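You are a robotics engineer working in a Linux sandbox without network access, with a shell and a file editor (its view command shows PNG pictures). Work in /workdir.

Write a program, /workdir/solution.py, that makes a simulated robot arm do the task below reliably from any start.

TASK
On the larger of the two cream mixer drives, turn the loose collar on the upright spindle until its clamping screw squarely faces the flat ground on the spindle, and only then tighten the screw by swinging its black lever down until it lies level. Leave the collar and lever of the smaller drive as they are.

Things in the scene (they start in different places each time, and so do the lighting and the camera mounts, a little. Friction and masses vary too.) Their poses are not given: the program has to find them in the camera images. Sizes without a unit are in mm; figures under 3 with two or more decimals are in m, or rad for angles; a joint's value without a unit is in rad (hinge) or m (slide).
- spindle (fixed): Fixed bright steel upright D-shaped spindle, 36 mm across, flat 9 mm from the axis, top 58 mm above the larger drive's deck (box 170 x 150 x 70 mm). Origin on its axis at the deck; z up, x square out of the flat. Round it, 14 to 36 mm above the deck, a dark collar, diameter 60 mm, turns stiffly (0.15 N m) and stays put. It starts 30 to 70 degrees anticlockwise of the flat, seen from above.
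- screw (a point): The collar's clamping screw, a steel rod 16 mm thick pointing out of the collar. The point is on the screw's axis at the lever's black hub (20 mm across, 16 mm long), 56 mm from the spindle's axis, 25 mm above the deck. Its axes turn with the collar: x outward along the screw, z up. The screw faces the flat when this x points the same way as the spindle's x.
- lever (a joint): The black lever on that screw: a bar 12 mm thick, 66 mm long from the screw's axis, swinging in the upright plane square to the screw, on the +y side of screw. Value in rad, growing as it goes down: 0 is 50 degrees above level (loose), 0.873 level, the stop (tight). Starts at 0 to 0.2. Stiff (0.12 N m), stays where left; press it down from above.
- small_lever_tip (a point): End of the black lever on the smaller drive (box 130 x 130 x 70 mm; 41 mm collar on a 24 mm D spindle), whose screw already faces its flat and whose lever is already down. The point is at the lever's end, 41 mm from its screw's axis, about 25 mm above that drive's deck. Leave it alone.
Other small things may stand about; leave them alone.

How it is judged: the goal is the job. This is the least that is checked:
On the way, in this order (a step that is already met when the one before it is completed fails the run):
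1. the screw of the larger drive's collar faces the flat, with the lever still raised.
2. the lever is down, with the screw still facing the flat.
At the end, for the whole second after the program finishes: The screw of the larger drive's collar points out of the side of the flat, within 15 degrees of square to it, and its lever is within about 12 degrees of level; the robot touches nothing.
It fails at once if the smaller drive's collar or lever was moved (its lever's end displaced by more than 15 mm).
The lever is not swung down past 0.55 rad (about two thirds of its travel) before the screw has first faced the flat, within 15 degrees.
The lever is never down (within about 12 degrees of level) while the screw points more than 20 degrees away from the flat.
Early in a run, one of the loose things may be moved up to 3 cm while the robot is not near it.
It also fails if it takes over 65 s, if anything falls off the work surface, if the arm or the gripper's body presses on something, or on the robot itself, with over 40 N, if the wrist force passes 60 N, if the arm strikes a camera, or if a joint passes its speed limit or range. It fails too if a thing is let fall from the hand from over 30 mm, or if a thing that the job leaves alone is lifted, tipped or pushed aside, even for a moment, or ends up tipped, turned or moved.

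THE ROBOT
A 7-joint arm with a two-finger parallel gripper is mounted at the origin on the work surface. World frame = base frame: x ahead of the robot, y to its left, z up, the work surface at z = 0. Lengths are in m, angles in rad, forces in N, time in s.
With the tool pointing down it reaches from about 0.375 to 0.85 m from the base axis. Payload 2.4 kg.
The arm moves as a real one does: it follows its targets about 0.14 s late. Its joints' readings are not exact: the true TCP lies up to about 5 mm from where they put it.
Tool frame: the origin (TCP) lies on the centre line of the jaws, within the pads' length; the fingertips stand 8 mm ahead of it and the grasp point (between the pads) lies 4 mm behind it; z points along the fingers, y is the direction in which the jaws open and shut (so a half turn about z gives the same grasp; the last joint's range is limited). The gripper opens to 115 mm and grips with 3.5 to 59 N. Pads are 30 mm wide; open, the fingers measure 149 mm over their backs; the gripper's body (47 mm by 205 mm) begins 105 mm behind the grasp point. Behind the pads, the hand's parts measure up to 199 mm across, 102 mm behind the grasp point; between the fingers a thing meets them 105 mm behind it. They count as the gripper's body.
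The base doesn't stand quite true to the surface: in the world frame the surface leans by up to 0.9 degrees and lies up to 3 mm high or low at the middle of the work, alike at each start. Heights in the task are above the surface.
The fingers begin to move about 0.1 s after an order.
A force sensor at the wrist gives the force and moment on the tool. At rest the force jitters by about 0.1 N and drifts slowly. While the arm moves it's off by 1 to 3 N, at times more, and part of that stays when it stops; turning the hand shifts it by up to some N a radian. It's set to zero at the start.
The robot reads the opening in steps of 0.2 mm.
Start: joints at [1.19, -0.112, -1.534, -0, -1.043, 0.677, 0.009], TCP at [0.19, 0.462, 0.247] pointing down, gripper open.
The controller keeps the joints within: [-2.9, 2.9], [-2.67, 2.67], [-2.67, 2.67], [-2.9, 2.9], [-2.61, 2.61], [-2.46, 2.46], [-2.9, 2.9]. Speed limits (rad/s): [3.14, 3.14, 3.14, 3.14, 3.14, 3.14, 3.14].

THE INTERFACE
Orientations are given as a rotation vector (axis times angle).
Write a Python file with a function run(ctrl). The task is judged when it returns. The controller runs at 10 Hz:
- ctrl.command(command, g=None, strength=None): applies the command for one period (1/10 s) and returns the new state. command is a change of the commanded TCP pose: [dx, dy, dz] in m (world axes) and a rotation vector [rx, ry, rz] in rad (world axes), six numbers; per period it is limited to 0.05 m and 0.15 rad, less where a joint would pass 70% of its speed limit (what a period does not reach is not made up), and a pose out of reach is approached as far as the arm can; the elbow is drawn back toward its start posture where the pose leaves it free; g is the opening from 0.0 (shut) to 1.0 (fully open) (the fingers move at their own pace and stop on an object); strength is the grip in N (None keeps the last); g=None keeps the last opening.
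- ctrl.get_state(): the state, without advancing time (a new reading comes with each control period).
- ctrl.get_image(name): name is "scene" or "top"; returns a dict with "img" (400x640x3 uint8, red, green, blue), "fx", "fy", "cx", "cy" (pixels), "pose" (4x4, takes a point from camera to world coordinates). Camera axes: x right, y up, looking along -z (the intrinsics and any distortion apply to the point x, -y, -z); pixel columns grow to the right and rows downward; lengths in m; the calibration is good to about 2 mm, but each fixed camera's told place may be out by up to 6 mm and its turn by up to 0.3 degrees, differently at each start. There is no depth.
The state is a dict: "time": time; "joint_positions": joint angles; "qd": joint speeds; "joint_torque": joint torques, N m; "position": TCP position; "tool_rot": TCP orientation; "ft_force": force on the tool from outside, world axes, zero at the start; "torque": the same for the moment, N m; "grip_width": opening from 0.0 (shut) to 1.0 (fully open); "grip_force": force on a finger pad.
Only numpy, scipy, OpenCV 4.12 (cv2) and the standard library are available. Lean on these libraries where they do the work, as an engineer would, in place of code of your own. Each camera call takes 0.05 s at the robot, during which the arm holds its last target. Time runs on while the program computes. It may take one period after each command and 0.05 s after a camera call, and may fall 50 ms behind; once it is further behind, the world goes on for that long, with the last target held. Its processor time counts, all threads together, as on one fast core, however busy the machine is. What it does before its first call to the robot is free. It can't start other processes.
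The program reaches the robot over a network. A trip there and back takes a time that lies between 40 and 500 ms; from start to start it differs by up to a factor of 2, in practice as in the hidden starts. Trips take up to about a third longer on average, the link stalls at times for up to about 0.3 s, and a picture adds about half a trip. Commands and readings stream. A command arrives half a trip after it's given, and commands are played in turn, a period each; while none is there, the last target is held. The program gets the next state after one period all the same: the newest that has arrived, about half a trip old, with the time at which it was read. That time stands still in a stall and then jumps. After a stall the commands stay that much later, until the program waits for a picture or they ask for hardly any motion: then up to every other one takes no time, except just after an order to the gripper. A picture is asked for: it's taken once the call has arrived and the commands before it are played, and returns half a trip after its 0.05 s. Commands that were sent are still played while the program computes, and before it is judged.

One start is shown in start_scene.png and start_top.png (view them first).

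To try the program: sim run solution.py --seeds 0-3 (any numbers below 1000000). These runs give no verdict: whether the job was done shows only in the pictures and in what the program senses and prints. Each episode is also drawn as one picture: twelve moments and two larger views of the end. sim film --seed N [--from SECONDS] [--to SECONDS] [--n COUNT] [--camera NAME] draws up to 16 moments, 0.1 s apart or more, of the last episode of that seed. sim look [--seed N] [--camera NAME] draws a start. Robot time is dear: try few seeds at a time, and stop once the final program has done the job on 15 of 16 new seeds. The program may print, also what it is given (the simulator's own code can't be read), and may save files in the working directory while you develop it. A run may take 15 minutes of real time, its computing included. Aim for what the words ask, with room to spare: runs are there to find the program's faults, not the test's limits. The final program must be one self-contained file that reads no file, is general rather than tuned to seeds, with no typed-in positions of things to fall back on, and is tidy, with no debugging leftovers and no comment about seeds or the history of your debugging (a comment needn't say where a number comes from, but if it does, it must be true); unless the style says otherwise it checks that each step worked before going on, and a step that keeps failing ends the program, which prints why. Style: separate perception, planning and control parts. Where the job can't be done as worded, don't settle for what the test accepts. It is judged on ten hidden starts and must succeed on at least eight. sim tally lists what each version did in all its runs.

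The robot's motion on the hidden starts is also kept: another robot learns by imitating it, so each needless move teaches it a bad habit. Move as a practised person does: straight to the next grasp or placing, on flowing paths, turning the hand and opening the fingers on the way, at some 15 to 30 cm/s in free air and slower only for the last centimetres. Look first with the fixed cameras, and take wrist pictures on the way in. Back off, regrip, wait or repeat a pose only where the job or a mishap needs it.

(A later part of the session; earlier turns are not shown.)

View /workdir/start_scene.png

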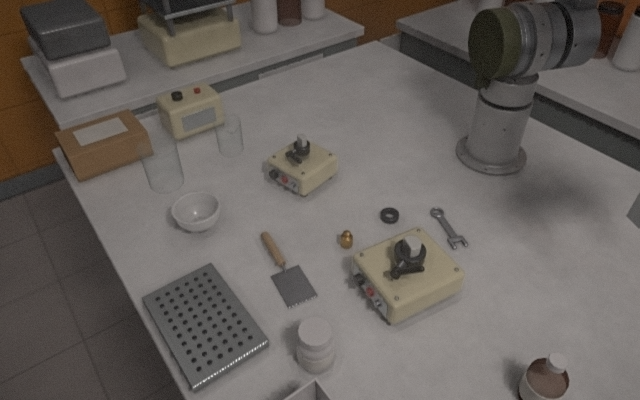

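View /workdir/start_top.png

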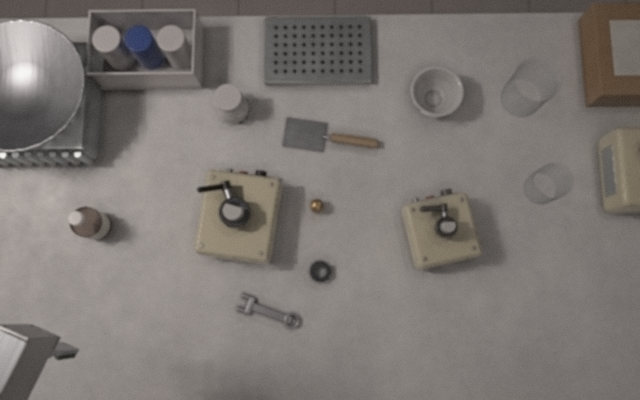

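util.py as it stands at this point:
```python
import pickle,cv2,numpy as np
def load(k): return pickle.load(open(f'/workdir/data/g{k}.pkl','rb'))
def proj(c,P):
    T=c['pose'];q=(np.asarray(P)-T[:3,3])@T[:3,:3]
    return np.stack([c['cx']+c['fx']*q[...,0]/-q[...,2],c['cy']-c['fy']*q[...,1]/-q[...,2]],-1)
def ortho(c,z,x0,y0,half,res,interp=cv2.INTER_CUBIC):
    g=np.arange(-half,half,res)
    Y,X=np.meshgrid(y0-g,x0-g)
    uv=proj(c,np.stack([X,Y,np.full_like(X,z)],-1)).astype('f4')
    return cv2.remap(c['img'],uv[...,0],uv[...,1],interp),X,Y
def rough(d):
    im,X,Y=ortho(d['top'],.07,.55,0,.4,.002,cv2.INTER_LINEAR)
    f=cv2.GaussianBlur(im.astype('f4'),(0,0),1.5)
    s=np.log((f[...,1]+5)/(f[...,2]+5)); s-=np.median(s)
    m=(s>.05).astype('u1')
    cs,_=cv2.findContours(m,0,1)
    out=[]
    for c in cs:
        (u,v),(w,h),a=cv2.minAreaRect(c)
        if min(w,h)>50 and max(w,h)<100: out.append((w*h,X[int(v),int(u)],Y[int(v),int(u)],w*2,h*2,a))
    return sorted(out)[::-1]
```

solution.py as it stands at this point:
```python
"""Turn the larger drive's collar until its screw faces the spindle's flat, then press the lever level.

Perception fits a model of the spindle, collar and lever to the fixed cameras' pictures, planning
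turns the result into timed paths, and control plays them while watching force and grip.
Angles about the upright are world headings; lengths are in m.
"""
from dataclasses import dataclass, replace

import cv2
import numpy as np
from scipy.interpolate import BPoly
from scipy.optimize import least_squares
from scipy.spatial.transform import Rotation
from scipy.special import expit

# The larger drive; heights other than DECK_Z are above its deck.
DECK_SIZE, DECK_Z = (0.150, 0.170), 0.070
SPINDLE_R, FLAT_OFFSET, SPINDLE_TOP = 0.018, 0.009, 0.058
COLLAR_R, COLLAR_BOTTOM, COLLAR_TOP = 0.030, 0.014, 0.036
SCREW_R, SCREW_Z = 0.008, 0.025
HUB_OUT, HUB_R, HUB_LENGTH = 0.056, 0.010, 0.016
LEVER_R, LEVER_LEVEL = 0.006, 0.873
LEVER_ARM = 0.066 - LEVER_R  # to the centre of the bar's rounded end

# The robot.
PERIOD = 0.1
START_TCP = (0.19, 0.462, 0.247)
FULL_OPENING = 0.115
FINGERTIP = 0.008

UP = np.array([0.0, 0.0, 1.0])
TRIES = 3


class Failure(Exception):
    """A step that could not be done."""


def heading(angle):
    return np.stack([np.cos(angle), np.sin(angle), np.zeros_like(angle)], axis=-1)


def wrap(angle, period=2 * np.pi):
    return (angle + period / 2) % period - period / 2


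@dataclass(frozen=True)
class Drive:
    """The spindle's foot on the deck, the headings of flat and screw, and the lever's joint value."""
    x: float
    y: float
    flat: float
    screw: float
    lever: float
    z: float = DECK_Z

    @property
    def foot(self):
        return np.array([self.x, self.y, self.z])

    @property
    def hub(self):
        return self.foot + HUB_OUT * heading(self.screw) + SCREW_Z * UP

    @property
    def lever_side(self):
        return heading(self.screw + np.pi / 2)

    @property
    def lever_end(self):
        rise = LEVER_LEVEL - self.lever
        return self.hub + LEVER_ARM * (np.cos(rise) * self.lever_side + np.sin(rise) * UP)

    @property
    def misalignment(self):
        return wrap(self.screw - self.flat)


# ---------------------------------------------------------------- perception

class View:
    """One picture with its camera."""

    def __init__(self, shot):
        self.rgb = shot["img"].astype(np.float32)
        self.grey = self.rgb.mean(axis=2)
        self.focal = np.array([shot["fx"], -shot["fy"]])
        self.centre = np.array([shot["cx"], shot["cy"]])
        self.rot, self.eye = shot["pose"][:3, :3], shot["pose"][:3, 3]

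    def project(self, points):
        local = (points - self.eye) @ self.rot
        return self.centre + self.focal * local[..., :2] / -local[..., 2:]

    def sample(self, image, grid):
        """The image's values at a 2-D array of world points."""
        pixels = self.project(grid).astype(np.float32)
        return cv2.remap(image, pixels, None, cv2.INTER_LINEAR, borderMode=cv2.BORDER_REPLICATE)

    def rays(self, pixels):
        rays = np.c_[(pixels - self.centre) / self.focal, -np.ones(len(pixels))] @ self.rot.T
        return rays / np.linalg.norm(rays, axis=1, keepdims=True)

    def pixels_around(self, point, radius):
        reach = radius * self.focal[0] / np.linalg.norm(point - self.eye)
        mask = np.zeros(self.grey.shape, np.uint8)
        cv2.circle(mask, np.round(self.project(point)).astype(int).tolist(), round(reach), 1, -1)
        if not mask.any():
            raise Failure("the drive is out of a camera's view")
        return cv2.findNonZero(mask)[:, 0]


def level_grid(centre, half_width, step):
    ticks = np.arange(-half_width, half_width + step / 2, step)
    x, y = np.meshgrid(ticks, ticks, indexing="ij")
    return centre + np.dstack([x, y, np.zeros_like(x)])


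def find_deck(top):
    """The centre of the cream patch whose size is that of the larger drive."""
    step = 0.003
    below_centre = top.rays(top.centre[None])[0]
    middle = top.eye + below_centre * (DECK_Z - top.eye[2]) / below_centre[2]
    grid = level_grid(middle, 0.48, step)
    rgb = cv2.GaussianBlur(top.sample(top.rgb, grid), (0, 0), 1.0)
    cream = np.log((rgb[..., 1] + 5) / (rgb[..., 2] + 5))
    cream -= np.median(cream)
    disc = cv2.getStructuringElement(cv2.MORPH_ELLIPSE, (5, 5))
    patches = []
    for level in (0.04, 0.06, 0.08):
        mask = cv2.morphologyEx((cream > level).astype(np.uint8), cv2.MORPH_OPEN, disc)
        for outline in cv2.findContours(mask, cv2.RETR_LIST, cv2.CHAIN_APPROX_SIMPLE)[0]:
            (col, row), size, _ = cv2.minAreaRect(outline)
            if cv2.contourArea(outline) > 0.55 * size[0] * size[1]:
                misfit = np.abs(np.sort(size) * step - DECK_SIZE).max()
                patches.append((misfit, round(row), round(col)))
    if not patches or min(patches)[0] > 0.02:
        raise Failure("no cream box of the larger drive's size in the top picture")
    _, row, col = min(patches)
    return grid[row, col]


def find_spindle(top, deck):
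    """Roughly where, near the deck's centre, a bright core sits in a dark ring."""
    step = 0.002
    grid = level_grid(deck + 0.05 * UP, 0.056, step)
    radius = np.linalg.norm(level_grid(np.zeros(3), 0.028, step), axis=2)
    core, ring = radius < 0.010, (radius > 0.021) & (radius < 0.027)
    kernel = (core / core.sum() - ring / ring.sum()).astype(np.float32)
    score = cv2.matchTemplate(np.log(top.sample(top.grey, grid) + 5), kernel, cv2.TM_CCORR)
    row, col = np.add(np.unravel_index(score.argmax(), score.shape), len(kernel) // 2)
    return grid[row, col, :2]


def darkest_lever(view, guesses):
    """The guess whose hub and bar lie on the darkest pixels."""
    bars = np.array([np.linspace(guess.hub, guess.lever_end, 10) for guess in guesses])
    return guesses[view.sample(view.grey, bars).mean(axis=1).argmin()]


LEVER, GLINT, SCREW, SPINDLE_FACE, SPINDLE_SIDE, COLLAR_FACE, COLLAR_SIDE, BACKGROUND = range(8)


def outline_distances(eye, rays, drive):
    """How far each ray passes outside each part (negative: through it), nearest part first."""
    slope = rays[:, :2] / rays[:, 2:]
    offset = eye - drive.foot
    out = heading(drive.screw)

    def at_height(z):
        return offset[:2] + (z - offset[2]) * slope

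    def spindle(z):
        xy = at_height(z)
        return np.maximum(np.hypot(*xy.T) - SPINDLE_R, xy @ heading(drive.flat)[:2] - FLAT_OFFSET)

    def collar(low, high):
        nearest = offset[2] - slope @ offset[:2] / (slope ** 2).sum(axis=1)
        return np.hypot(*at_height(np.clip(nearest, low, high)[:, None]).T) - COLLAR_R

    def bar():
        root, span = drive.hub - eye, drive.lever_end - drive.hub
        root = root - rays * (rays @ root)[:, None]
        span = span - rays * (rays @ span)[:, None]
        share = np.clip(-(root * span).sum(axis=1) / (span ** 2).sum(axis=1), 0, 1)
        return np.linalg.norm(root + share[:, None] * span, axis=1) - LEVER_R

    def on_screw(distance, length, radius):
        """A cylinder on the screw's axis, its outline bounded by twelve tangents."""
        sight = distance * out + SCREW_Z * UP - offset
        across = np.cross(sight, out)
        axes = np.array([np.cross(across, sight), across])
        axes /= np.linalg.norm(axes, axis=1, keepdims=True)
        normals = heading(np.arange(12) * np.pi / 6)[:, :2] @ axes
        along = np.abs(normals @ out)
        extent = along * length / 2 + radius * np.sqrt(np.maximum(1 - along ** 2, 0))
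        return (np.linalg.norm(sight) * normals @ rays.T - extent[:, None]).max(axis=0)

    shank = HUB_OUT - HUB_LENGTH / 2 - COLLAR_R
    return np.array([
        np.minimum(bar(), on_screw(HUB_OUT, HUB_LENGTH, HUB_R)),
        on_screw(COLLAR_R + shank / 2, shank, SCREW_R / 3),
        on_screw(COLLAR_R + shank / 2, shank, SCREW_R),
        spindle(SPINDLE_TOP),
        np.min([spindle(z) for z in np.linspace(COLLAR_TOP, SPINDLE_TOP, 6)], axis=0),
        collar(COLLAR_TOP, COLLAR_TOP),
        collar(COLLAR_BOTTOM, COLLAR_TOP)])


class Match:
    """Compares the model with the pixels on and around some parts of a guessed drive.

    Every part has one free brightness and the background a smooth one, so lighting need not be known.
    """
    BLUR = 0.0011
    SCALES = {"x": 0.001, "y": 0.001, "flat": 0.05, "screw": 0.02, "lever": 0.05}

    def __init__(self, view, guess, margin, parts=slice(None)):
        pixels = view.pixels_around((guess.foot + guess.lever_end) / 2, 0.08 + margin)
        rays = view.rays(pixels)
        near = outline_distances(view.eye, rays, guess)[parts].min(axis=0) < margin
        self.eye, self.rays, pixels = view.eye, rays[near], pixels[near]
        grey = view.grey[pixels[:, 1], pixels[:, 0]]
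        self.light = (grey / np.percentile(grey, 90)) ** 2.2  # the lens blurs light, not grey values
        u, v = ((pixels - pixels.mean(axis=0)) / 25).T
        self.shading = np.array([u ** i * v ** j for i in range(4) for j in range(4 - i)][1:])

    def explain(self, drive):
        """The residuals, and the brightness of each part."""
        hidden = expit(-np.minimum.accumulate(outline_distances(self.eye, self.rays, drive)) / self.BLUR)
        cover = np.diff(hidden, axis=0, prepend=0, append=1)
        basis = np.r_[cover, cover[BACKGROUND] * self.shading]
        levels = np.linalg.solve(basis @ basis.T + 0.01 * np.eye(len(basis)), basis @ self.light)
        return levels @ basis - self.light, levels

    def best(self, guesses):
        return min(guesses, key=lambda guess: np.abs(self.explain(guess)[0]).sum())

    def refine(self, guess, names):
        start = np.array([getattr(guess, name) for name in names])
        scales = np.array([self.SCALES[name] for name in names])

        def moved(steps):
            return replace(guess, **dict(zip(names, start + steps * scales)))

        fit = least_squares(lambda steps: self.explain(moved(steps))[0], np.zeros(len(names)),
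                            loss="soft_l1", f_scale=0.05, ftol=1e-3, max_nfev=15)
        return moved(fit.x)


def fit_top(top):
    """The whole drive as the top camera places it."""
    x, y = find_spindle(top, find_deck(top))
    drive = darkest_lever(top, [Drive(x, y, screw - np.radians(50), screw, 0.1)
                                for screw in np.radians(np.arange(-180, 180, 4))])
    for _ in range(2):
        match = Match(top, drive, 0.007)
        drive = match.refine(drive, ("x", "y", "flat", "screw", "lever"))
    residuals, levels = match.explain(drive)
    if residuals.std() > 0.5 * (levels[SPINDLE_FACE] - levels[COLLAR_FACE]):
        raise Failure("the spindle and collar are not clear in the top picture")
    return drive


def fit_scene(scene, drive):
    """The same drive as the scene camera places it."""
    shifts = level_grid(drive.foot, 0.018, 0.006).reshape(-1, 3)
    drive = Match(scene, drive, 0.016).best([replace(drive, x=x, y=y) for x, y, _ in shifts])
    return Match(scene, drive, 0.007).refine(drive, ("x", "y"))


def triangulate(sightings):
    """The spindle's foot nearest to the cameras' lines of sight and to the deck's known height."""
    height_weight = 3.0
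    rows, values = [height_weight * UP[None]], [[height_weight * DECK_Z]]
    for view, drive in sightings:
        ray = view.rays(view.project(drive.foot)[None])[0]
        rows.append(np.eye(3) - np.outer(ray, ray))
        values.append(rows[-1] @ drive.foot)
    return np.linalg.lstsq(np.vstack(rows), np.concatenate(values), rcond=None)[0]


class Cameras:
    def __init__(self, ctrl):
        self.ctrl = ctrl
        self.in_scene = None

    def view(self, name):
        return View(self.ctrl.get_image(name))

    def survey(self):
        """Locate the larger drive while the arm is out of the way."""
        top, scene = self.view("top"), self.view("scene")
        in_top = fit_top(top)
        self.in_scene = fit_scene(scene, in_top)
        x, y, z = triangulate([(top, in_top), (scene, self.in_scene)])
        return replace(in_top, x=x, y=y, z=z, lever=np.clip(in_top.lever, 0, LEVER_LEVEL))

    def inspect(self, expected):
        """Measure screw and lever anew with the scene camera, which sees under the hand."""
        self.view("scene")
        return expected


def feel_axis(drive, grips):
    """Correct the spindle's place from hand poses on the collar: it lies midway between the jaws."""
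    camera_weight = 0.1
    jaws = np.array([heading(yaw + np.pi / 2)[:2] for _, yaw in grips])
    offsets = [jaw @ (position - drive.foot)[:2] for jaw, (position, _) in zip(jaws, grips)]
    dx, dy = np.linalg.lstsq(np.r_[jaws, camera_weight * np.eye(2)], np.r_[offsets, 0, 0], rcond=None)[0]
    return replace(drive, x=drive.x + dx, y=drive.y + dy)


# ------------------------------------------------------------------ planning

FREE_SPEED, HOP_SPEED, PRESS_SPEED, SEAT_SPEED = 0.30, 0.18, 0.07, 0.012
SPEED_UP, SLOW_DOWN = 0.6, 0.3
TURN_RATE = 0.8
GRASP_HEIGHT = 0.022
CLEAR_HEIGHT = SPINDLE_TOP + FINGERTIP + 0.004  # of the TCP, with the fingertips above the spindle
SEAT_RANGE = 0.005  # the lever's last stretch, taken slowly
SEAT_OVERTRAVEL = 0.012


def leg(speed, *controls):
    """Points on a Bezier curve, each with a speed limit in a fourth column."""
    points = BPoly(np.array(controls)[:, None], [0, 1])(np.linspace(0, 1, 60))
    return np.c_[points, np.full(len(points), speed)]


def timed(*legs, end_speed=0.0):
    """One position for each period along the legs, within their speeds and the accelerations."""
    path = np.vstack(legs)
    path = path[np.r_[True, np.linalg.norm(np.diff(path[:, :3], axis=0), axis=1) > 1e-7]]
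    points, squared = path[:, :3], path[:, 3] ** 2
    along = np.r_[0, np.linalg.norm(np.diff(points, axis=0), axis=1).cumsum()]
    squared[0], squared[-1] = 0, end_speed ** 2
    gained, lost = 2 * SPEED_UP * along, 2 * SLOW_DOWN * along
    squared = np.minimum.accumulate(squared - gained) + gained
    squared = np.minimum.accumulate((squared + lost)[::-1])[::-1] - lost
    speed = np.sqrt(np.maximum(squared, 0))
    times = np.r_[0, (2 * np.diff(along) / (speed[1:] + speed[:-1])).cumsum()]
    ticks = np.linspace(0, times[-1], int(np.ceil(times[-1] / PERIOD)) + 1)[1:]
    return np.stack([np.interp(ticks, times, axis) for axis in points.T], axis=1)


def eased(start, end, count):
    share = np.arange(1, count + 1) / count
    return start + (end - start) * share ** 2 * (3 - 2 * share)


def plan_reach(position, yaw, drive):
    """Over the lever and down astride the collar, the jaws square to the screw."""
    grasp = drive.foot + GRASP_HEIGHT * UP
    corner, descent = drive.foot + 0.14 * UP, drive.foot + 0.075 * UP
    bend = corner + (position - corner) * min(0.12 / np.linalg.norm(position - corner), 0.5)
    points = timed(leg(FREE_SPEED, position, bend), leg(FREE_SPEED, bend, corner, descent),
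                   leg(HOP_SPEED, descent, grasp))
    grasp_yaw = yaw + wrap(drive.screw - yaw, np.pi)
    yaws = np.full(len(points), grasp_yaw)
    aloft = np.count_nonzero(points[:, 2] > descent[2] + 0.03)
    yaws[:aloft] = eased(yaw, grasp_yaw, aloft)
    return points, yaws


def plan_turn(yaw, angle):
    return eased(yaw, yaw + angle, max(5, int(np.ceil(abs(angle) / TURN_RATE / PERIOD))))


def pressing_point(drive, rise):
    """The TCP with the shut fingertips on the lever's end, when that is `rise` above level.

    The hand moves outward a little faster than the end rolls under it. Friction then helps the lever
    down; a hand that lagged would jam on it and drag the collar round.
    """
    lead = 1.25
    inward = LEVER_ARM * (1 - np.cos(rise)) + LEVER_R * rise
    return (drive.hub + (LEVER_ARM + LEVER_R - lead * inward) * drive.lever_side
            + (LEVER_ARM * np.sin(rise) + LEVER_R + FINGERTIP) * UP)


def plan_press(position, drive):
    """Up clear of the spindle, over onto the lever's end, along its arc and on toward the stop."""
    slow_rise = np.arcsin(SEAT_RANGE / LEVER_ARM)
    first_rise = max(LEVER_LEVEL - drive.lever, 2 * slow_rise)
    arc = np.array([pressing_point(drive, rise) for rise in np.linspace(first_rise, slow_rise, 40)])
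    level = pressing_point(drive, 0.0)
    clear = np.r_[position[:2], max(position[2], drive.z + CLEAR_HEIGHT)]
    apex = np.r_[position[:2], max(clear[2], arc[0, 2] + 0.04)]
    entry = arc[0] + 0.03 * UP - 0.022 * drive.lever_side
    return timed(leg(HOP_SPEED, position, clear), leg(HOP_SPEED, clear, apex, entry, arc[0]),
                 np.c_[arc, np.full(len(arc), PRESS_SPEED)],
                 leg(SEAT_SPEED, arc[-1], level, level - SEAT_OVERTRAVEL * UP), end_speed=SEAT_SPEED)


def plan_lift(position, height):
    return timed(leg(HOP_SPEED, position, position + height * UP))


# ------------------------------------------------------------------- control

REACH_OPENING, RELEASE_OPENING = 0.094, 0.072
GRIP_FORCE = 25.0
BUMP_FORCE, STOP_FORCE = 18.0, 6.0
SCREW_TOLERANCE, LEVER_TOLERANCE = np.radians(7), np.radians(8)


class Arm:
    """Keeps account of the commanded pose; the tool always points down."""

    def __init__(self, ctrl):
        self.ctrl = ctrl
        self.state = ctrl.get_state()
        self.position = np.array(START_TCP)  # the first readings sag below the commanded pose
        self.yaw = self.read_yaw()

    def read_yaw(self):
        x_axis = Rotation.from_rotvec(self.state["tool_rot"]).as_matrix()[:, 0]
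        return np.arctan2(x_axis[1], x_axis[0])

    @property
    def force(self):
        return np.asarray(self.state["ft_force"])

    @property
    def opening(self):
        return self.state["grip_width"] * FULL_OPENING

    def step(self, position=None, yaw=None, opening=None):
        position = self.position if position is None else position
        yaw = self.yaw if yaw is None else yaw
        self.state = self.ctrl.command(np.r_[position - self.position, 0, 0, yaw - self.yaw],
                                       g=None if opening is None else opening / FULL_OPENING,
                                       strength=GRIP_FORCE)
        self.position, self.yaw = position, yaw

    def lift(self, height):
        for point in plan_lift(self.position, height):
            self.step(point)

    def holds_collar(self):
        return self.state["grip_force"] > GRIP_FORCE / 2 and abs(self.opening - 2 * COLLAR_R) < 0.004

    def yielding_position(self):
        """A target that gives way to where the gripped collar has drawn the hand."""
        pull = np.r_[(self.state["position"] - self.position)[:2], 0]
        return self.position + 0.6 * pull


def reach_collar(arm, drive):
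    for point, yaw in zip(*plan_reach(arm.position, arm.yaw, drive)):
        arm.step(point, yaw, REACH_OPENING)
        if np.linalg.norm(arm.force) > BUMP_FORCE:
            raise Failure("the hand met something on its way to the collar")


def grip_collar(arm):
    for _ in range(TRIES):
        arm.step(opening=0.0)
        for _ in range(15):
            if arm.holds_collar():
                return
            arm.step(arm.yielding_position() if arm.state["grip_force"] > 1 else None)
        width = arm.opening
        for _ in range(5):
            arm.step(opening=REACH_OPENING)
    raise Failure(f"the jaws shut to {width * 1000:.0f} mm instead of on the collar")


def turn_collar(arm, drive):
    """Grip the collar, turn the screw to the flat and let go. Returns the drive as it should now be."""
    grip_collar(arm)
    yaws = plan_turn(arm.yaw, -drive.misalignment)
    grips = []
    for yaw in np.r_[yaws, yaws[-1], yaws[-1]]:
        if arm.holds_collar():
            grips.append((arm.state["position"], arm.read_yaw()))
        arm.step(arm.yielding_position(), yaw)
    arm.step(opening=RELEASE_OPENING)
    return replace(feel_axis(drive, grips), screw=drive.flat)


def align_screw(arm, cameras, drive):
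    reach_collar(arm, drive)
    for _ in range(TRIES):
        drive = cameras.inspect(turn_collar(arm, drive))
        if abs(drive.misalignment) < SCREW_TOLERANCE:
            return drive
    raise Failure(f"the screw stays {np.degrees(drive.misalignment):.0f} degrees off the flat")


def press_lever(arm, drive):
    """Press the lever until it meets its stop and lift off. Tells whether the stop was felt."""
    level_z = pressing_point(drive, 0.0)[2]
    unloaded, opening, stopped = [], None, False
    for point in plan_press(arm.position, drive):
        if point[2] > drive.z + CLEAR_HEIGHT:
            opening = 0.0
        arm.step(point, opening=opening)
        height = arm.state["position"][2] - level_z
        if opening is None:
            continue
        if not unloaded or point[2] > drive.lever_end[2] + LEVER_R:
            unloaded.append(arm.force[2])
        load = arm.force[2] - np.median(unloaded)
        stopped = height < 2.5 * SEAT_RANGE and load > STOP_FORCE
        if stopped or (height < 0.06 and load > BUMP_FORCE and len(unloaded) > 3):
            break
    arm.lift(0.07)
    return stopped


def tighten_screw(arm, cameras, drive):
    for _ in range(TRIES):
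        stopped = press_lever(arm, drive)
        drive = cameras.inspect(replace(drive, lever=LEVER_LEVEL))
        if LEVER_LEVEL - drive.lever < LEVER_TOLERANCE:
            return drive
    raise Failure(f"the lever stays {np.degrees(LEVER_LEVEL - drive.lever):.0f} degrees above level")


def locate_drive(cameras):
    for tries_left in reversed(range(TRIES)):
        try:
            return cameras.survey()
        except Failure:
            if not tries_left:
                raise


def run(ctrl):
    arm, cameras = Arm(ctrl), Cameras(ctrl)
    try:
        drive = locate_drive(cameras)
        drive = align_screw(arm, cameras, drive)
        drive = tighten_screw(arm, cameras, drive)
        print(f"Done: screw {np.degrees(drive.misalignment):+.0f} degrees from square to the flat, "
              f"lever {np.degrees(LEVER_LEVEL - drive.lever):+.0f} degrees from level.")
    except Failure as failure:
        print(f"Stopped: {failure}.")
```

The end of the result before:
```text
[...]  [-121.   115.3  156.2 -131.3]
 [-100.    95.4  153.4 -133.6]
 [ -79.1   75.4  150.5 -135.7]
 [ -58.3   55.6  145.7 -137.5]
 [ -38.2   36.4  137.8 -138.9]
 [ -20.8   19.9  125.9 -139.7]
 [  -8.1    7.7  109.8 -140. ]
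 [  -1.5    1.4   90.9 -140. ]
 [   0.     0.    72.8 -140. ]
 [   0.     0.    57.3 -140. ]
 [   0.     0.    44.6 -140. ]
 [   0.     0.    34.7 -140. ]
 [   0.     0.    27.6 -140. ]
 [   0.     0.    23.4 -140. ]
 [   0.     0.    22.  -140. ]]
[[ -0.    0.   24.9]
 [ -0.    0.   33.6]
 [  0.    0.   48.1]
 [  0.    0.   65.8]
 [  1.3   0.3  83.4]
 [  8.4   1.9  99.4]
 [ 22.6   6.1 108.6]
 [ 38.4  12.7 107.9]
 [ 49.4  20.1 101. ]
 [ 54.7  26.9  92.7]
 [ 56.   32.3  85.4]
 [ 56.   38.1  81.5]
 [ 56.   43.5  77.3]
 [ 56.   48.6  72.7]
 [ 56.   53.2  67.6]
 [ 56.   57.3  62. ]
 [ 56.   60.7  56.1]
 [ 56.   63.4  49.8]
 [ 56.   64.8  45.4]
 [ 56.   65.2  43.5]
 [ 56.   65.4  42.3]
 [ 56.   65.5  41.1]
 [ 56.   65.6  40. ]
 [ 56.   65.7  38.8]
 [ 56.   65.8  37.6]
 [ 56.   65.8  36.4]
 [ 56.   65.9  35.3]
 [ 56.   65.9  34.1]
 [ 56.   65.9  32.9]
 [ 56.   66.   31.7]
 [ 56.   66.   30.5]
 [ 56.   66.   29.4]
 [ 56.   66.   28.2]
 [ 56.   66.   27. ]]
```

```bash
cd /workdir; python3 - <<'E'
s=open('solution.py').read()
s=s.replace("0.30, 0.18, 0.07, 0.012","0.30, 0.15, 0.07, 0.012")
s=s.replace("leg(HOP_SPEED, descent, grasp)","leg(FREE_SPEED, descent, grasp)")
open('solution.py','w').write(s)
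E
mkdir -p logs; cat > mk.py <<'E'
import sys
tail='''

_run=run
def run(ctrl):
    import pickle,os,sys
    L=[];P=[];notes=[]
    class W:
        def get_state(s): return ctrl.get_state()
        def command(s,c,g=None,strength=None):
            st=ctrl.command(c,g=g,strength=strength)
            f=sys._getframe(2).f_code.co_name
            L.append((f,np.array(c),g,st));return st
        def get_image(s,n):
            d=ctrl.get_image(n);P.append((n,len(L),d));return d
    sv,ins=Cameras.survey,Cameras.inspect
    def survey(s):
        d=sv(s);notes.append(('survey',vars(d),vars(s.in_scene)))
        INJECT
        return d
    def inspect(s,e):
        d=ins(s,e);notes.append(('inspect',vars(e),vars(d)))
        print('inspect: screw-flat %.1f lever %.1f'%(np.degrees(d.misalignment),np.degrees(LEVER_LEVEL-d.lever)));return d
    Cameras.survey,Cameras.inspect=survey,inspect
    try: _run(W())
    finally:
        Cameras.survey,Cameras.inspect=sv,ins
        k=len(os.listdir('/workdir/logs'));print('log',k,'t',ctrl.get_state()['time'])
        end=ctrl.get_image('top')
        pickle.dump((L,P,notes,end),open(f'/workdir/logs/{k}.pkl','wb'))
'''
open('dev.py','w').write(open('solution.py').read()+tail.replace('INJECT',sys.argv[1] if len(sys.argv)>1 else 'pass'))
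E
cat > show.py <<'E'
import pickle,sys,numpy as np
from scipy.spatial.transform import Rotation as R
np.set_printoptions(suppress=True,linewidth=200,formatter={'float':lambda x:'%6.1f'%x})
L,P,N,_=pickle.load(open(f'logs/{sys.argv[1]}.pkl','rb'))
d=N[0][1];foot=np.array([d['x'],d['y'],d['z']]);a=d['flat'];M=R.from_euler('z',-a).as_matrix()
print(N)
p=np.array([.19,.462,.247])
for i,(f,c,g,s) in enumerate(L):
    p=p+c[:3];x=R.from_rotvec(s['tool_rot']).as_matrix()[:,0]
    if i>int(sys.argv[2]): print(f[:6].ljust(6),'%5.2f'%s['time'],M@(p-foot)*1e3,M@(s['position']-foot)*1e3,'%6.1f'%((np.degrees(np.arctan2(x[1],x[0])-a)+90)%180-90),'F',M@s['ft_force'],'Tz %.2f w %.1f gf %.1f'%(s['torque'][2],s['grip_width']*115,s['grip_force']))
E
python3 mk.py; sim run dev.py --seeds 1; python3 show.py 0 20
```

```text
seed 1: ran (12.73 s, 0.17 s of it while the program computed)
  peaks (forces smoothed over 0.04 s; joint_speed as a share of its limit): {'wrist_N': 18.61, 'joint_speed': 0.37}
  printed:
    inspect: screw-flat 0.0 lever 50.0
    inspect: screw-flat 0.0 lever 0.0
    Done: screw +0 degrees from square to the flat, lever +0 degrees from level.
    log 0 t 10.8917
seed 1 drawn, picture: /workdir/pics/film_14_1.png
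1 run
[('survey', {'x': np.float64(0.4887518140376771), 'y': np.float64(-0.19908811658582637), 'flat': np.float64(-0.005271281368679477), 'screw': np.float64(0.7910704149295346), 'lever': np.float64(0.0), 'z': np.float64(0.06983561214964827)}, {'x': np.float64(0.4936514191768947), 'y': np.float64(-0.20085729407484504), 'flat': np.float64(-0.005271281368679477), 'screw': np.float64(0.7910704149295346), 'lever': np.float64(-0.0055981995768421885), 'z': 0.07}), ('inspect', {'x': np.float64(0.490809593733218), 'y': np.float64(-0.20391589278065292), 'flat': np.float64(-0.005271281368679477), 'screw': np.float64(-0.005271281368679477), 'lever': np.float64(0.0), 'z': np.float64(0.06983561214964827)}, {'x': np.float64(0.490809593733218), 'y': np.float64(-0.20391589278065292), 'flat': np.float64(-0.005271281368679477), 'screw': np.float64(-0.005271281368679477), 'lever': np.float64(0.0), 'z': np.float64(0.06983561214964827)}), ('inspect', {'x': np.float64(0.490809593733218), 'y': np.float64(-0.20391589278065292), 'flat': np.float64(-0.005271281368679477), 'screw': np.float64(-0.005271281368679477), 'lever': 0.873, 'z': np.float64(0.06983561214964827)}, {'x': np.float64(0.490809593733218), 'y': np.float64(-0.20391589278065292), 'flat': np.float64(-0.005271281368679477), 'screw': np.float64(-0.005271281368679477), 'lever': 0.873, 'z': np.float64(0.06983561214964827)})]
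reach_  3.07 [ -61.7  134.7  147.6] [-116.6  247.5  153.0]   51.6 F [  -1.9   -0.8   -1.0] Tz 0.00 w 94.0 gf 0.0
reach_  3.16 [ -49.4  107.7  146.1] [-104.7  223.2  151.5]   50.6 F [  -0.1   -1.3   -0.3] Tz 0.01 w 94.0 gf 0.0
reach_  3.27 [ -37.0   80.8  143.3] [ -90.7  194.2  149.9]   49.5 F [  -0.6    0.1   -1.8] Tz 0.01 w 94.0 gf 0.0
reach_  3.38 [ -24.9   54.4  137.5] [ -77.6  165.2  148.2]   48.5 F [  -1.7   -1.3   -1.5] Tz -0.01 w 94.0 gf 0.0
reach_  3.48 [ -14.1   30.8  127.5] [ -65.3  138.5  146.6]   47.7 F [  -0.9   -0.4   -0.5] Tz -0.00 w 94.0 gf 0.0
reach_  3.57 [  -5.8   12.7  112.5] [ -54.1  113.9  145.0]   47.1 F [  -2.9   -0.9   -2.6] Tz -0.02 w 94.0 gf 0.0
reach_  3.67 [  -1.2    2.6   93.7] [ -40.5   85.0  141.9]   46.4 F [  -2.0   -0.4   -1.7] Tz -0.00 w 94.0 gf 0.0
reach_  3.77 [   0.0    0.0   74.9] [ -29.4   60.9  136.6]   46.0 F [  -0.3   -0.4   -0.3] Tz -0.01 w 94.0 gf 0.0
reach_  3.87 [   0.0    0.0   58.7] [ -18.6   37.3  126.9]   45.7 F [  -1.3   -1.5   -1.3] Tz -0.00 w 94.0 gf 0.0
reach_  3.97 [   0.0    0.0   45.5] [ -12.2   19.3  112.4]   45.5 F [  -2.2   -1.1   -3.0] Tz -0.01 w 94.0 gf 0.0
reach_  4.08 [   0.0    0.0   35.2] [  -6.1    7.0   94.1]   45.5 F [  -1.8   -0.8   -0.8] Tz -0.00 w 94.0 gf 0.0
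reach_  4.17 [   0.0    0.0   27.9] [  -1.1    2.0   80.2]   45.5 F [  -0.7   -1.2   -0.0] Tz -0.01 w 94.0 gf 0.0
reach_  4.26 [   0.0    0.0   23.5] [  -0.9    1.5   64.9]   45.6 F [  -1.0   -2.0   -0.6] Tz 0.00 w 94.0 gf 0.0
reach_  4.36 [   0.0    0.0   22.0] [  -0.8    1.5   50.1]   45.6 F [   0.1   -1.1    0.9] Tz 0.01 w 94.0 gf 0.0
grip_c  4.47 [   0.0    0.0   22.0] [  -0.4    1.1   37.2]   45.6 F [  -1.1   -0.5   -0.4] Tz -0.02 w 94.0 gf 0.0
grip_c  4.58 [   0.0    0.0   22.0] [  -0.2    1.0   29.3]   45.7 F [  -0.5   -0.8   -0.0] Tz -0.00 w 94.0 gf 0.0
grip_c  4.67 [   0.0    0.0   22.0] [  -0.2    0.9   24.7]   45.6 F [  -0.8   -1.2   -1.1] Tz 0.00 w 94.0 gf 0.0
grip_c  4.78 [   0.0    0.0   22.0] [   0.1    0.9   22.4]   45.6 F [  -1.2   -0.7   -0.5] Tz -0.01 w 93.5 gf 0.0
grip_c  4.87 [   0.0    0.0   22.0] [   0.3    0.5   22.1]   45.6 F [  -1.0   -0.6   -0.3] Tz 0.01 w 85.4 gf 0.0
grip_c  4.95 [   0.0    0.0   22.0] [   0.4    0.4   22.1]   45.6 F [  -1.2   -0.8   -0.2] Tz -0.02 w 75.6 gf 0.0
grip_c  5.06 [   0.0    0.0   22.0] [   3.0   -2.1   22.1]   45.6 F [   1.8   -5.6   -6.7] Tz -0.04 w 62.3 gf 3.3
grip_c  5.16 [   1.8   -1.2   22.0] [   3.9   -3.0   22.0]   45.6 F [   2.8   -6.3   -5.6] Tz -0.02 w 59.5 gf 25.0
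turn_c  5.27 [   3.0   -2.3   22.0] [   3.9   -3.0   22.0]   45.6 F [   2.8   -5.8   -5.5] Tz -0.02 w 59.5 gf 25.0
turn_c  5.37 [   3.5   -2.7   22.0] [   3.9   -3.0   22.0]   45.6 F [   2.9   -5.8   -5.5] Tz -0.01 w 59.5 gf 25.0
turn_c  5.47 [   3.7   -2.9   22.0] [   3.9   -3.0   22.0]   45.6 F [   2.1   -5.4   -2.3] Tz -0.02 w 59.5 gf 25.0
turn_c  5.56 [   3.8   -3.0   22.0] [   3.9   -3.0   21.9]   45.6 F [   0.1   -2.6    9.8] Tz 0.10 w 59.5 gf 25.0
turn_c  5.67 [   3.9   -3.0   22.0] [   3.9   -3.0   21.9]   44.1 F [  -2.3    0.1   12.3] Tz 0.14 w 59.5 gf 25.0
turn_c  5.78 [   3.9   -3.0   22.0] [   4.0   -3.2   21.8]   40.9 F [  -3.6    1.4   12.9] Tz 0.16 w 59.5 gf 25.0
turn_c  5.88 [   3.9   -3.1   22.0] [   4.1   -3.3   21.8]   36.3 F [  -4.0    0.8   13.2] Tz 0.17 w 59.5 gf 25.0
turn_c  5.97 [   4.0   -3.3   22.0] [   4.2   -3.5   21.8]   30.9 F [  -5.3    0.2   12.4] Tz 0.17 w 59.5 gf 25.0
turn_c  6.07 [   4.1   -3.4   22.0] [   4.4   -3.8   21.9]   24.5 F [  -3.6   -1.1   14.2] Tz 0.17 w 59.5 gf 25.0
turn_c  6.17 [   4.3   -3.6   22.0] [   4.5   -4.1   21.9]   17.4 F [  -4.6   -0.9   12.8] Tz 0.18 w 59.5 gf 25.0
turn_c  6.23 [   4.4   -3.9   22.0] [   4.5   -4.2   21.8]   13.8 F [  -5.0    0.0   12.7] Tz 0.18 w 59.5 gf 25.0
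turn_c  6.37 [   4.5   -4.1   22.0] [   4.6   -4.6   21.9]    6.6 F [  -5.4   -1.1   11.8] Tz 0.18 w 59.5 gf 25.0
turn_c  6.47 [   4.5   -4.1   22.0] [   4.6   -4.7   21.9]    2.8 F [  -4.8   -1.6   12.1] Tz 0.16 w 59.5 gf 25.0
press_  7.05 [   4.5   -4.1   24.9] [   2.8   -3.9   19.4]    0.0 F [  -3.4   -0.3   -1.1] Tz 0.01 w 71.9 gf 0.0
press_  7.14 [   4.5   -4.1   33.6] [   3.6   -4.0   20.3]    0.0 F [  -3.5    0.3   -0.1] Tz 0.02 w 72.0 gf 0.0
press_  7.23 [   4.5   -4.1   47.4] [   3.9   -4.3   20.8]    0.0 F [  -3.8   -0.6   -0.6] Tz 0.03 w 72.0 gf 0.0
press_  7.34 [   4.5   -4.1   62.1] [   3.9   -4.2   21.5]    0.0 F [  -4.3   -0.3   -0.5] Tz 0.02 w 72.0 gf 0.0
press_  7.44 [   4.8   -4.0   76.8] [   4.5   -4.0   24.0]    0.0 F [  -3.2   -0.1   -0.6] Tz 0.03 w 72.0 gf 0.0
press_  7.53 [   8.0   -3.4   91.1] [   2.8   -3.3   31.3]   -0.0 F [  -4.5   -0.6   -1.7] Tz 0.02 w 72.0 gf 0.0
press_  7.63 [  16.0   -1.4  103.1] [   4.6   -3.9   46.4]   -0.0 F [  -4.6   -0.6   -0.5] Tz 0.03 w 72.0 gf 0.0
press_  7.75 [  28.6    2.6  109.1] [   5.4   -4.2   65.0]   -0.0 F [  -4.4   -1.7    1.0] Tz 0.02 w 69.3 gf 0.0
press_  7.85 [  41.9    8.5  107.6] [   6.1   -4.5   79.7]   -0.1 F [  -5.2    0.9   -0.6] Tz 0.03 w 58.7 gf 0.0
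press_  7.95 [  52.1   15.7  100.7] [  10.0   -5.0   94.2]   -0.3 F [  -3.1   -0.3   -0.0] Tz 0.04 w 46.5 gf 0.0
press_  8.04 [  57.0   22.4   92.3] [  19.4   -3.5  107.1]   -0.3 F [  -4.2   -0.1    0.2] Tz 0.01 w 35.2 gf 0.0
press_  8.13 [  58.1   27.7   85.1] [  28.2    0.6  111.6]   -0.3 F [  -3.9   -0.3    0.4] Tz 0.03 w 23.8 gf 0.0
press_  8.22 [  58.1   33.5   81.3] [  40.3    5.9  109.7]   -0.3 F [  -3.8   -0.2    0.1] Tz 0.02 w 12.5 gf 0.0
press_  8.31 [  58.1   39.0   77.1] [  48.6   12.8  102.8]   -0.2 F [  -3.8    0.8    0.6] Tz 0.03 w 3.1 gf 0.0
press_  8.44 [  58.1   44.0   72.5] [  54.0   23.4   91.6]   -0.1 F [  -4.3    0.2   -1.5] Tz 0.02 w 0.5 gf 0.0
press_  8.55 [  58.1   48.6   67.3] [  59.1   28.9   87.2]   -0.0 F [  -3.7    0.3    3.9] Tz 0.01 w 0.5 gf 2.6
press_  8.65 [  58.1   52.6   61.8] [  59.3   34.9   81.9]   -0.0 F [  -3.6    0.4    3.4] Tz 0.01 w 0.5 gf 1.9
press_  8.73 [  58.1   56.0   55.8] [  59.1   39.7   76.6]    0.0 F [  -2.0   -0.3    1.4] Tz 0.02 w 0.5 gf 1.2
press_  8.83 [  58.1   58.7   49.6] [  58.3   44.7   70.9]   -0.0 F [  -2.0   -0.3    1.9] Tz 0.01 w 0.5 gf 1.1
press_  8.92 [  58.1   60.0   45.3] [  57.7   48.2   66.0]   -0.0 F [  -4.2   -1.5    0.5] Tz 0.03 w 0.5 gf 0.7
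press_  9.04 [  58.1   60.4   43.5] [  57.4   53.3   59.6]   -0.0 F [  -3.3   -1.9    0.6] Tz 0.03 w 0.5 gf 0.7
press_  9.13 [  58.1   60.5   42.3] [  57.6   55.9   55.0]   -0.0 F [  -4.4   -2.4    1.4] Tz 0.03 w 0.5 gf 0.9
press_  9.24 [  58.1   60.7   41.1] [  58.0   58.7   50.4]   -0.0 F [  -3.7   -2.0    1.4] Tz 0.02 w 0.5 gf 0.9
press_  9.34 [  58.1   60.8   39.9] [  58.2   59.9   47.6]   -0.0 F [  -4.7   -2.3    1.3] Tz 0.01 w 0.5 gf 0.9
press_  9.43 [  58.1   60.9   38.8] [  58.2   60.4   45.5]   -0.0 F [  -4.5   -1.8    1.4] Tz 0.01 w 0.5 gf 0.9
press_  9.55 [  58.1   60.9   37.6] [  58.3   60.6   43.2]   -0.0 F [  -4.7   -1.7    6.1] Tz 0.01 w 0.5 gf 3.4
lift    9.64 [  58.1   60.9   40.2] [  58.4   60.6   42.9]   -0.0 F [  -5.9   -2.0    9.5] Tz -0.02 w 0.5 gf 5.0
lift    9.75 [  58.1   60.9   48.1] [  58.5   60.6   42.6]   -0.0 F [  -6.7   -1.7   13.6] Tz -0.01 w 0.5 gf 6.8
lift    9.85 [  58.1   60.9   60.9] [  58.6   60.7   42.2]   -0.0 F [  -7.7   -1.6   17.2] Tz -0.02 w 0.5 gf 8.6
lift    9.95 [  58.1   60.9   74.8] [  58.6   60.7   42.1]   -0.1 F [  -8.0   -1.5   17.6] Tz -0.03 w 0.5 gf 8.9
lift   10.04 [  58.1   60.9   86.6] [  58.6   60.7   42.1]   -0.1 F [  -7.8   -1.7   18.0] Tz -0.04 w 0.5 gf 9.1
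lift   10.12 [  58.1   60.9   95.8] [  58.3   60.7   42.8]   -0.0 F [  -4.9   -3.0    7.7] Tz 0.00 w 0.5 gf 4.2
lift   10.25 [  58.1   60.9  102.3] [  55.2   62.9   52.1]    0.0 F [  -4.0    0.6   -0.7] Tz 0.02 w 0.5 gf 0.0
lift   10.32 [  58.1   60.9  106.3] [  57.0   61.9   64.8]   -0.0 F [  -2.2   -2.4    0.1] Tz 0.02 w 0.5 gf 0.0
lift   10.45 [  58.1   60.9  107.6] [  59.4   61.5   84.0]    0.0 F [  -3.7   -0.6    1.7] Tz 0.03 w 0.5 gf 0.0
```

```bash
cd /workdir; sim run dev.py --seeds 3,4,6,7,8 | grep -v -E "inspect|Done|printed"; cat > view.py <<'E'
import pickle,sys,cv2,numpy as np
from util import proj
cols=[]
for k in sys.argv[1:]:
    L,P,N,end=pickle.load(open(f'logs/{k}.pkl','rb'));d=N[0][1];r=[]
    for c in [p[2] for p in P[2:]][:1]+[P[-1][2],end]:
        u,v=np.round(proj(c,[d['x']+.02,d['y'],.1])).astype(int)
        im=c['img'][v-52:v+52,u-52:u+52].astype('f4')
        r.append(cv2.resize(np.clip(im*210/np.percentile(im,95),0,255).astype('u1'),None,fx=3,fy=3,interpolation=cv2.INTER_CUBIC))
    cols.append(np.vstack(r))
cv2.imwrite('o.png',np.hstack(cols)[...,::-1])
E
python3 view.py 0 1 2 3 4 5
```

View /workdir/o.png

```text
seed 3: ran (12.89 s, 0.11 s of it while the program computed)
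  peaks (forces smoothed over 0.04 s; joint_speed as a share of its limit): {'wrist_N': 24.97, 'joint_speed': 0.35}
    log 2 t 11.0
seed 4: ran (12.19 s, 0.19 s of it while the program computed)
  peaks (forces smoothed over 0.04 s; joint_speed as a share of its limit): {'wrist_N': 15.82, 'joint_speed': 0.36}
    log 2 t 10.4417
seed 6: ran (11.63 s, 0.16 s of it while the program computed)
  peaks (forces smoothed over 0.04 s; joint_speed as a share of its limit): {'wrist_N': 20.36, 'joint_speed': 0.35}
    log 1 t 9.8083
seed 7: ran (13.37 s, 0.15 s of it while the program computed)
  peaks (forces smoothed over 0.04 s; joint_speed as a share of its limit): {'wrist_N': 23.0, 'joint_speed': 0.37}
    log 3 t 11.3167
seed 8: ran (12.12 s, 0.17 s of it while the program computed)
  peaks (forces smoothed over 0.04 s; joint_speed as a share of its limit): {'wrist_N': 20.6, 'joint_speed': 0.37}
    log 4 t 10.3
seed 3 drawn, picture: /workdir/pics/film_19_3.png
seed 4 drawn, picture: /workdir/pics/film_19_4.png
seed 6 drawn, picture: /workdir/pics/film_19_6.png
seed 7 drawn, picture: /workdir/pics/film_19_7.png
seed 8 drawn, picture: /workdir/pics/film_19_8.png
5 run
Traceback (most recent call last):
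  File "/workdir/view.py", line 5, in <module>
    L,P,N,end=pickle.load(open(f'logs/{k}.pkl','rb'));d=N[0][1];r=[]
                          ~~~~^^^^^^^^^^^^^^^^^^^^^^
FileNotFoundError: [Errno 2] No such file or directory: 'logs/5.pkl'
```

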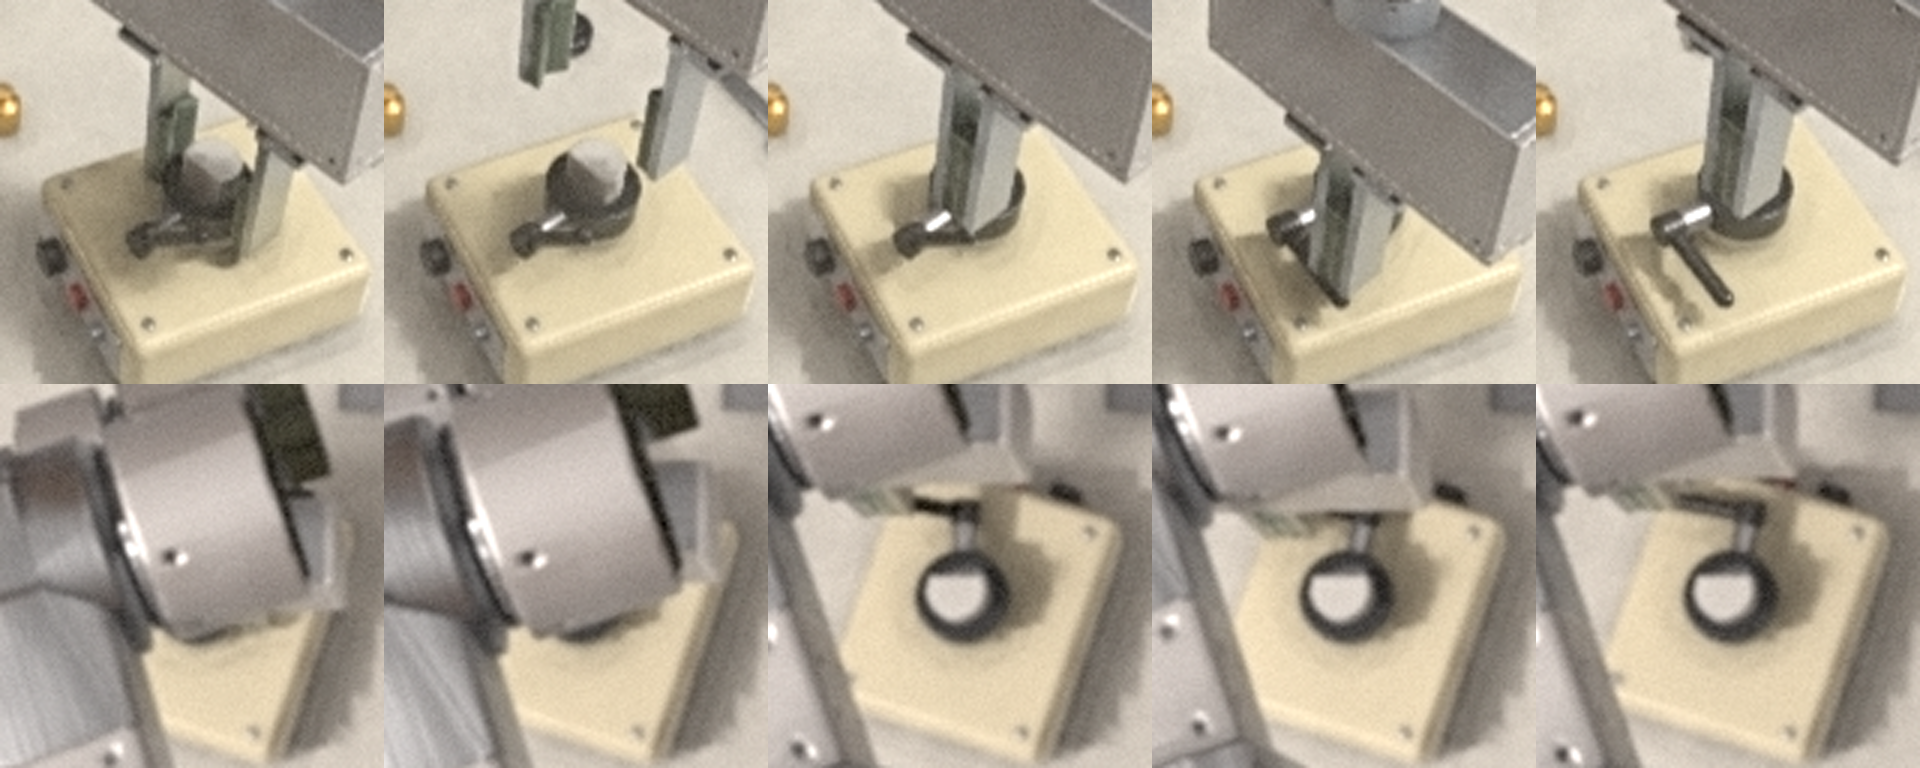

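```bash
cd /workdir; sed -i "s/k=len(os.listdir('\/workdir\/logs'));/k=1000+int(P[0][2]['img'].sum())%9000;/" mk.py; python3 view.py 0 1 2 3 4; cat > summ.py <<'E'
import pickle,sys,numpy as np
for k in sys.argv[1:]:
    L,P,N,_=pickle.load(open(f'logs/{k}.pkl','rb'));d=N[0][1];e=N[1][1]
    pr=[s for f,c,g,s in L if f in('press_lever','lift','plan')]
    z=[(s['position'][2]-d['z'])*1e3 for s in pr[14:] if s['ft_force'][2]>6]
    tn=[s['ft_force'] for f,c,g,s in L if 'collar' in f]
    print(k,'y %.2f'%d['y'],'turn %.0f'%np.degrees(d['screw']-d['flat']),'felt %.1f %.1f'%((e['x']-d['x'])*1e3,(e['y']-d['y'])*1e3),'stop',np.round(z[:1],1),'Fpress %.0f Fturn %.0f'%(max(np.linalg.norm(s['ft_force']) for s in pr),np.linalg.norm(tn,axis=1).max()),'pics',len(P),'T %.1f'%L[-1][3]['time'])
E
python3 summ.py 0 1 2 3 4
```

View /workdir/o.png

```text
0 y -0.20 turn 46 felt 2.1 -4.8 stop [43.2] Fpress 20 Fturn 15 pics 4 T 10.4
1 y 0.19 turn 39 felt 2.5 4.3 stop [41.3] Fpress 21 Fturn 16 pics 4 T 9.4
2 y -0.21 turn 56 felt 3.0 3.5 stop [43.1] Fpress 25 Fturn 25 pics 4 T 10.5
3 y -0.18 turn 63 felt 6.0 0.9 stop [42.7] Fpress 23 Fturn 22 pics 4 T 10.8
4 y 0.23 turn 55 felt -0.0 5.8 stop [40.9] Fpress 21 Fturn 13 pics 4 T 9.8
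```

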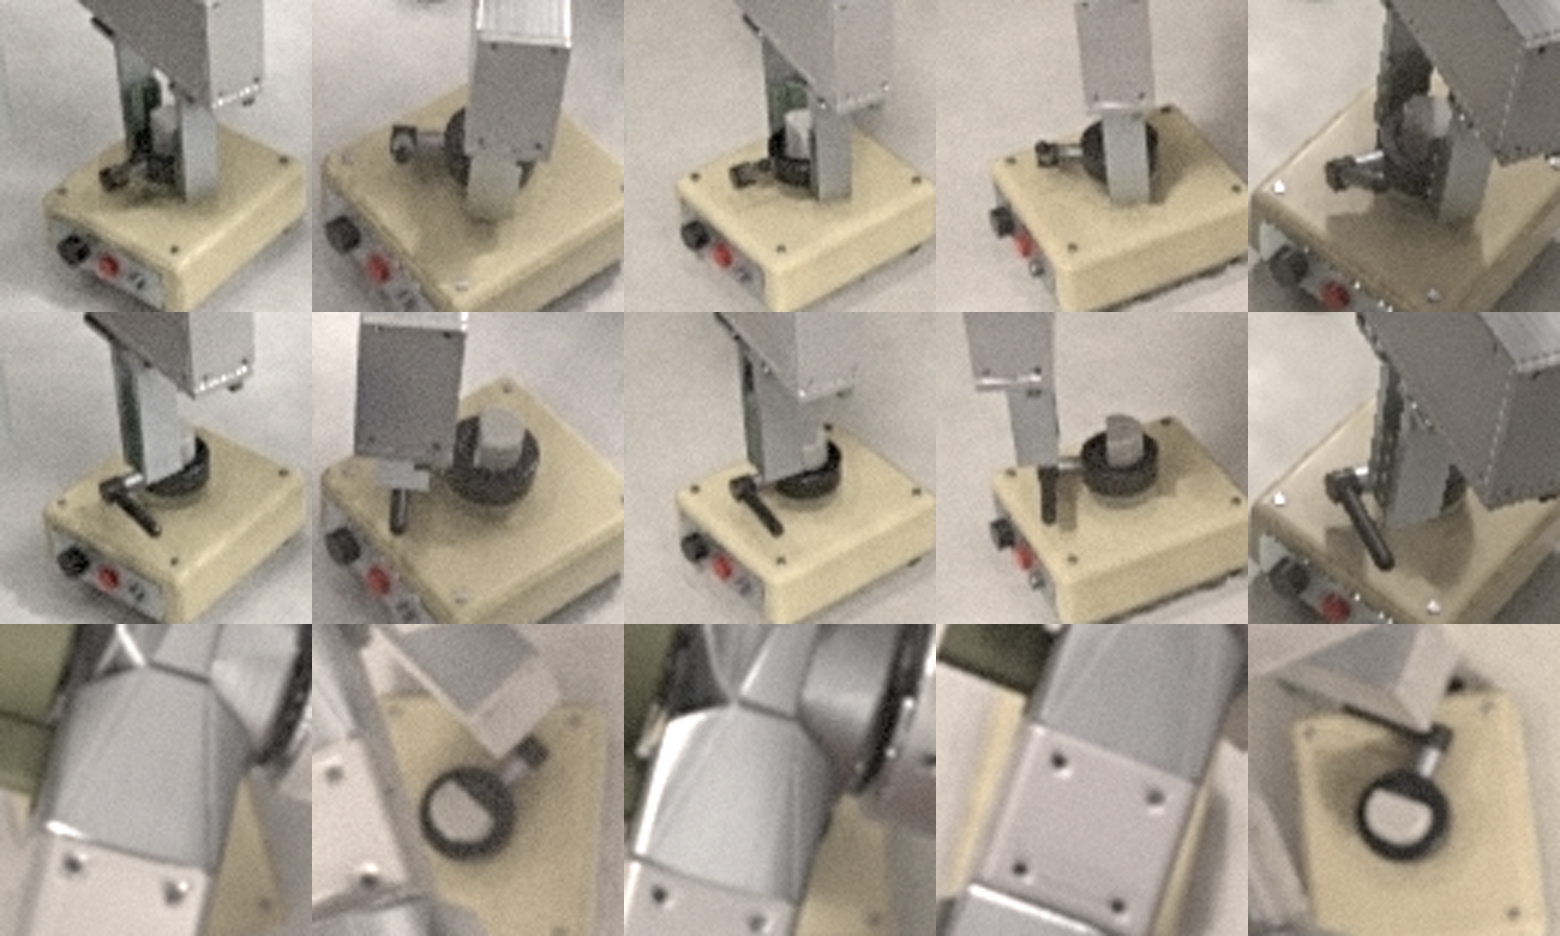

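```bash
cd /workdir; python3 - <<'E'
s=open('solution.py').read()
s=s.replace('''def triangulate(''','''def fit_again(scene, expected, levers):
    """The screw's heading and the lever's value, searched round those expected."""
    moving = [LEVER, SCREW]
    guesses = [replace(expected, screw=expected.screw + turn, lever=lever)
               for turn in np.radians(np.arange(-24, 25, 6)) for lever in levers]
    drive = Match(scene, guesses, 0.006, moving).best(guesses)
    match = Match(scene, [drive], 0.007, moving)
    drive = match.refine(drive, ("screw", "lever"))
    levels = match.explain(drive)[1]
    global DBG; DBG=levels[LEVER] / levels[BACKGROUND]
    return drive


def triangulate(''')
s=s.replace('''    def __init__(self, view, guess, margin, parts=slice(None)):
        pixels = view.pixels_around((guess.foot + guess.lever_end) / 2, 0.08 + margin)
        rays = view.rays(pixels)
        near = outline_distances(view.eye, rays, guess)[parts].min(axis=0) < margin
''','''    def __init__(self, view, guesses, margin, parts=slice(None)):
        pixels = view.pixels_around(np.mean([(g.foot + g.lever_end) / 2 for g in guesses], axis=0), 0.085)
        rays = view.rays(pixels)
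        near = np.min([outline_distances(view.eye, rays, g)[parts] for g in guesses], axis=(0, 1)) < margin
''')
s=s.replace("Match(top, drive,","Match(top, [drive],").replace("Match(scene, drive,","Match(scene, [drive],")
open('solution.py','w').write(s)
E
cat > t4.py <<'E'
import solution as S, numpy as np, time, pickle,sys
for k in sys.argv[1:]:
    L,P,N,end=pickle.load(open(f'logs/{k}.pkl','rb'));sc=S.Drive(**N[0][2])
    for name,c,lev,levs in(('turn',P[2][2],sc.lever,[sc.lever]),('press',P[-1][2],.873,[.873,.6,.33,.06])):
        v=S.View(c);o=''
        for off in (0,-15,15,-40):
            t=time.process_time()
            d=S.fit_again(v,S.replace(sc,screw=sc.flat+np.radians(off),lever=lev),levs);t=time.process_time()-t
            o+=' | %5.1f %5.1f c%.2f'%(np.degrees(d.misalignment),np.degrees(d.lever-lev),S.DBG)
        print(k,name.ljust(5),o,'%.2fs'%t)
E
OMP_NUM_THREADS=1 python3 t4.py 0 1 2 3 4
```

```text
0 turn   |  -0.6   1.4 c0.17 |  -0.6   1.5 c0.19 |  34.2 -11.9 c0.40 | -59.8   0.2 c1.11 0.05s
0 press  |  -1.5  -2.1 c0.13 |  -1.3  -1.7 c0.11 |  -1.3  -1.7 c0.11 | -58.9 -12.4 c1.11 0.17s
1 turn   |   0.3  -0.0 c0.38 |   0.1  -0.3 c0.45 |   0.1  -0.3 c0.45 | -29.2   3.8 c1.78 0.06s
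1 press  |  13.3 -41.6 c1.72 |   2.1 -27.9 c0.80 |  14.0 -41.7 c1.60 | -31.2 -21.6 c1.18 0.22s
2 turn   |  -0.4   1.3 c0.17 |  -0.4   1.7 c0.20 |  -0.4   1.7 c0.20 | -36.8   4.5 c1.24 0.06s
2 press  |   0.3  -0.6 c0.09 |   0.3  -0.6 c0.10 |   0.3  -0.6 c0.10 | -37.4 -22.6 c3.19 0.14s
3 turn   |  -0.4   1.1 c0.12 |  -0.4   0.9 c0.14 |  -0.4   0.9 c0.14 | -50.1  -1.2 c0.98 0.05s
3 press  |   1.3  -1.1 c0.28 |   1.3  -1.2 c0.31 |   1.3  -1.2 c0.31 | -13.5 -49.2 c1.09 0.15s
4 turn   |  -0.4  -3.4 c0.17 |  -0.3  -3.5 c0.16 |  -0.3  -3.5 c0.16 | -28.6  -2.2 c1.49 0.05s
4 press  |   0.4  -0.2 c0.18 |   0.0  -1.0 c0.21 |   0.0  -1.0 c0.21 | -30.3 -47.6 c1.21 0.19s
```

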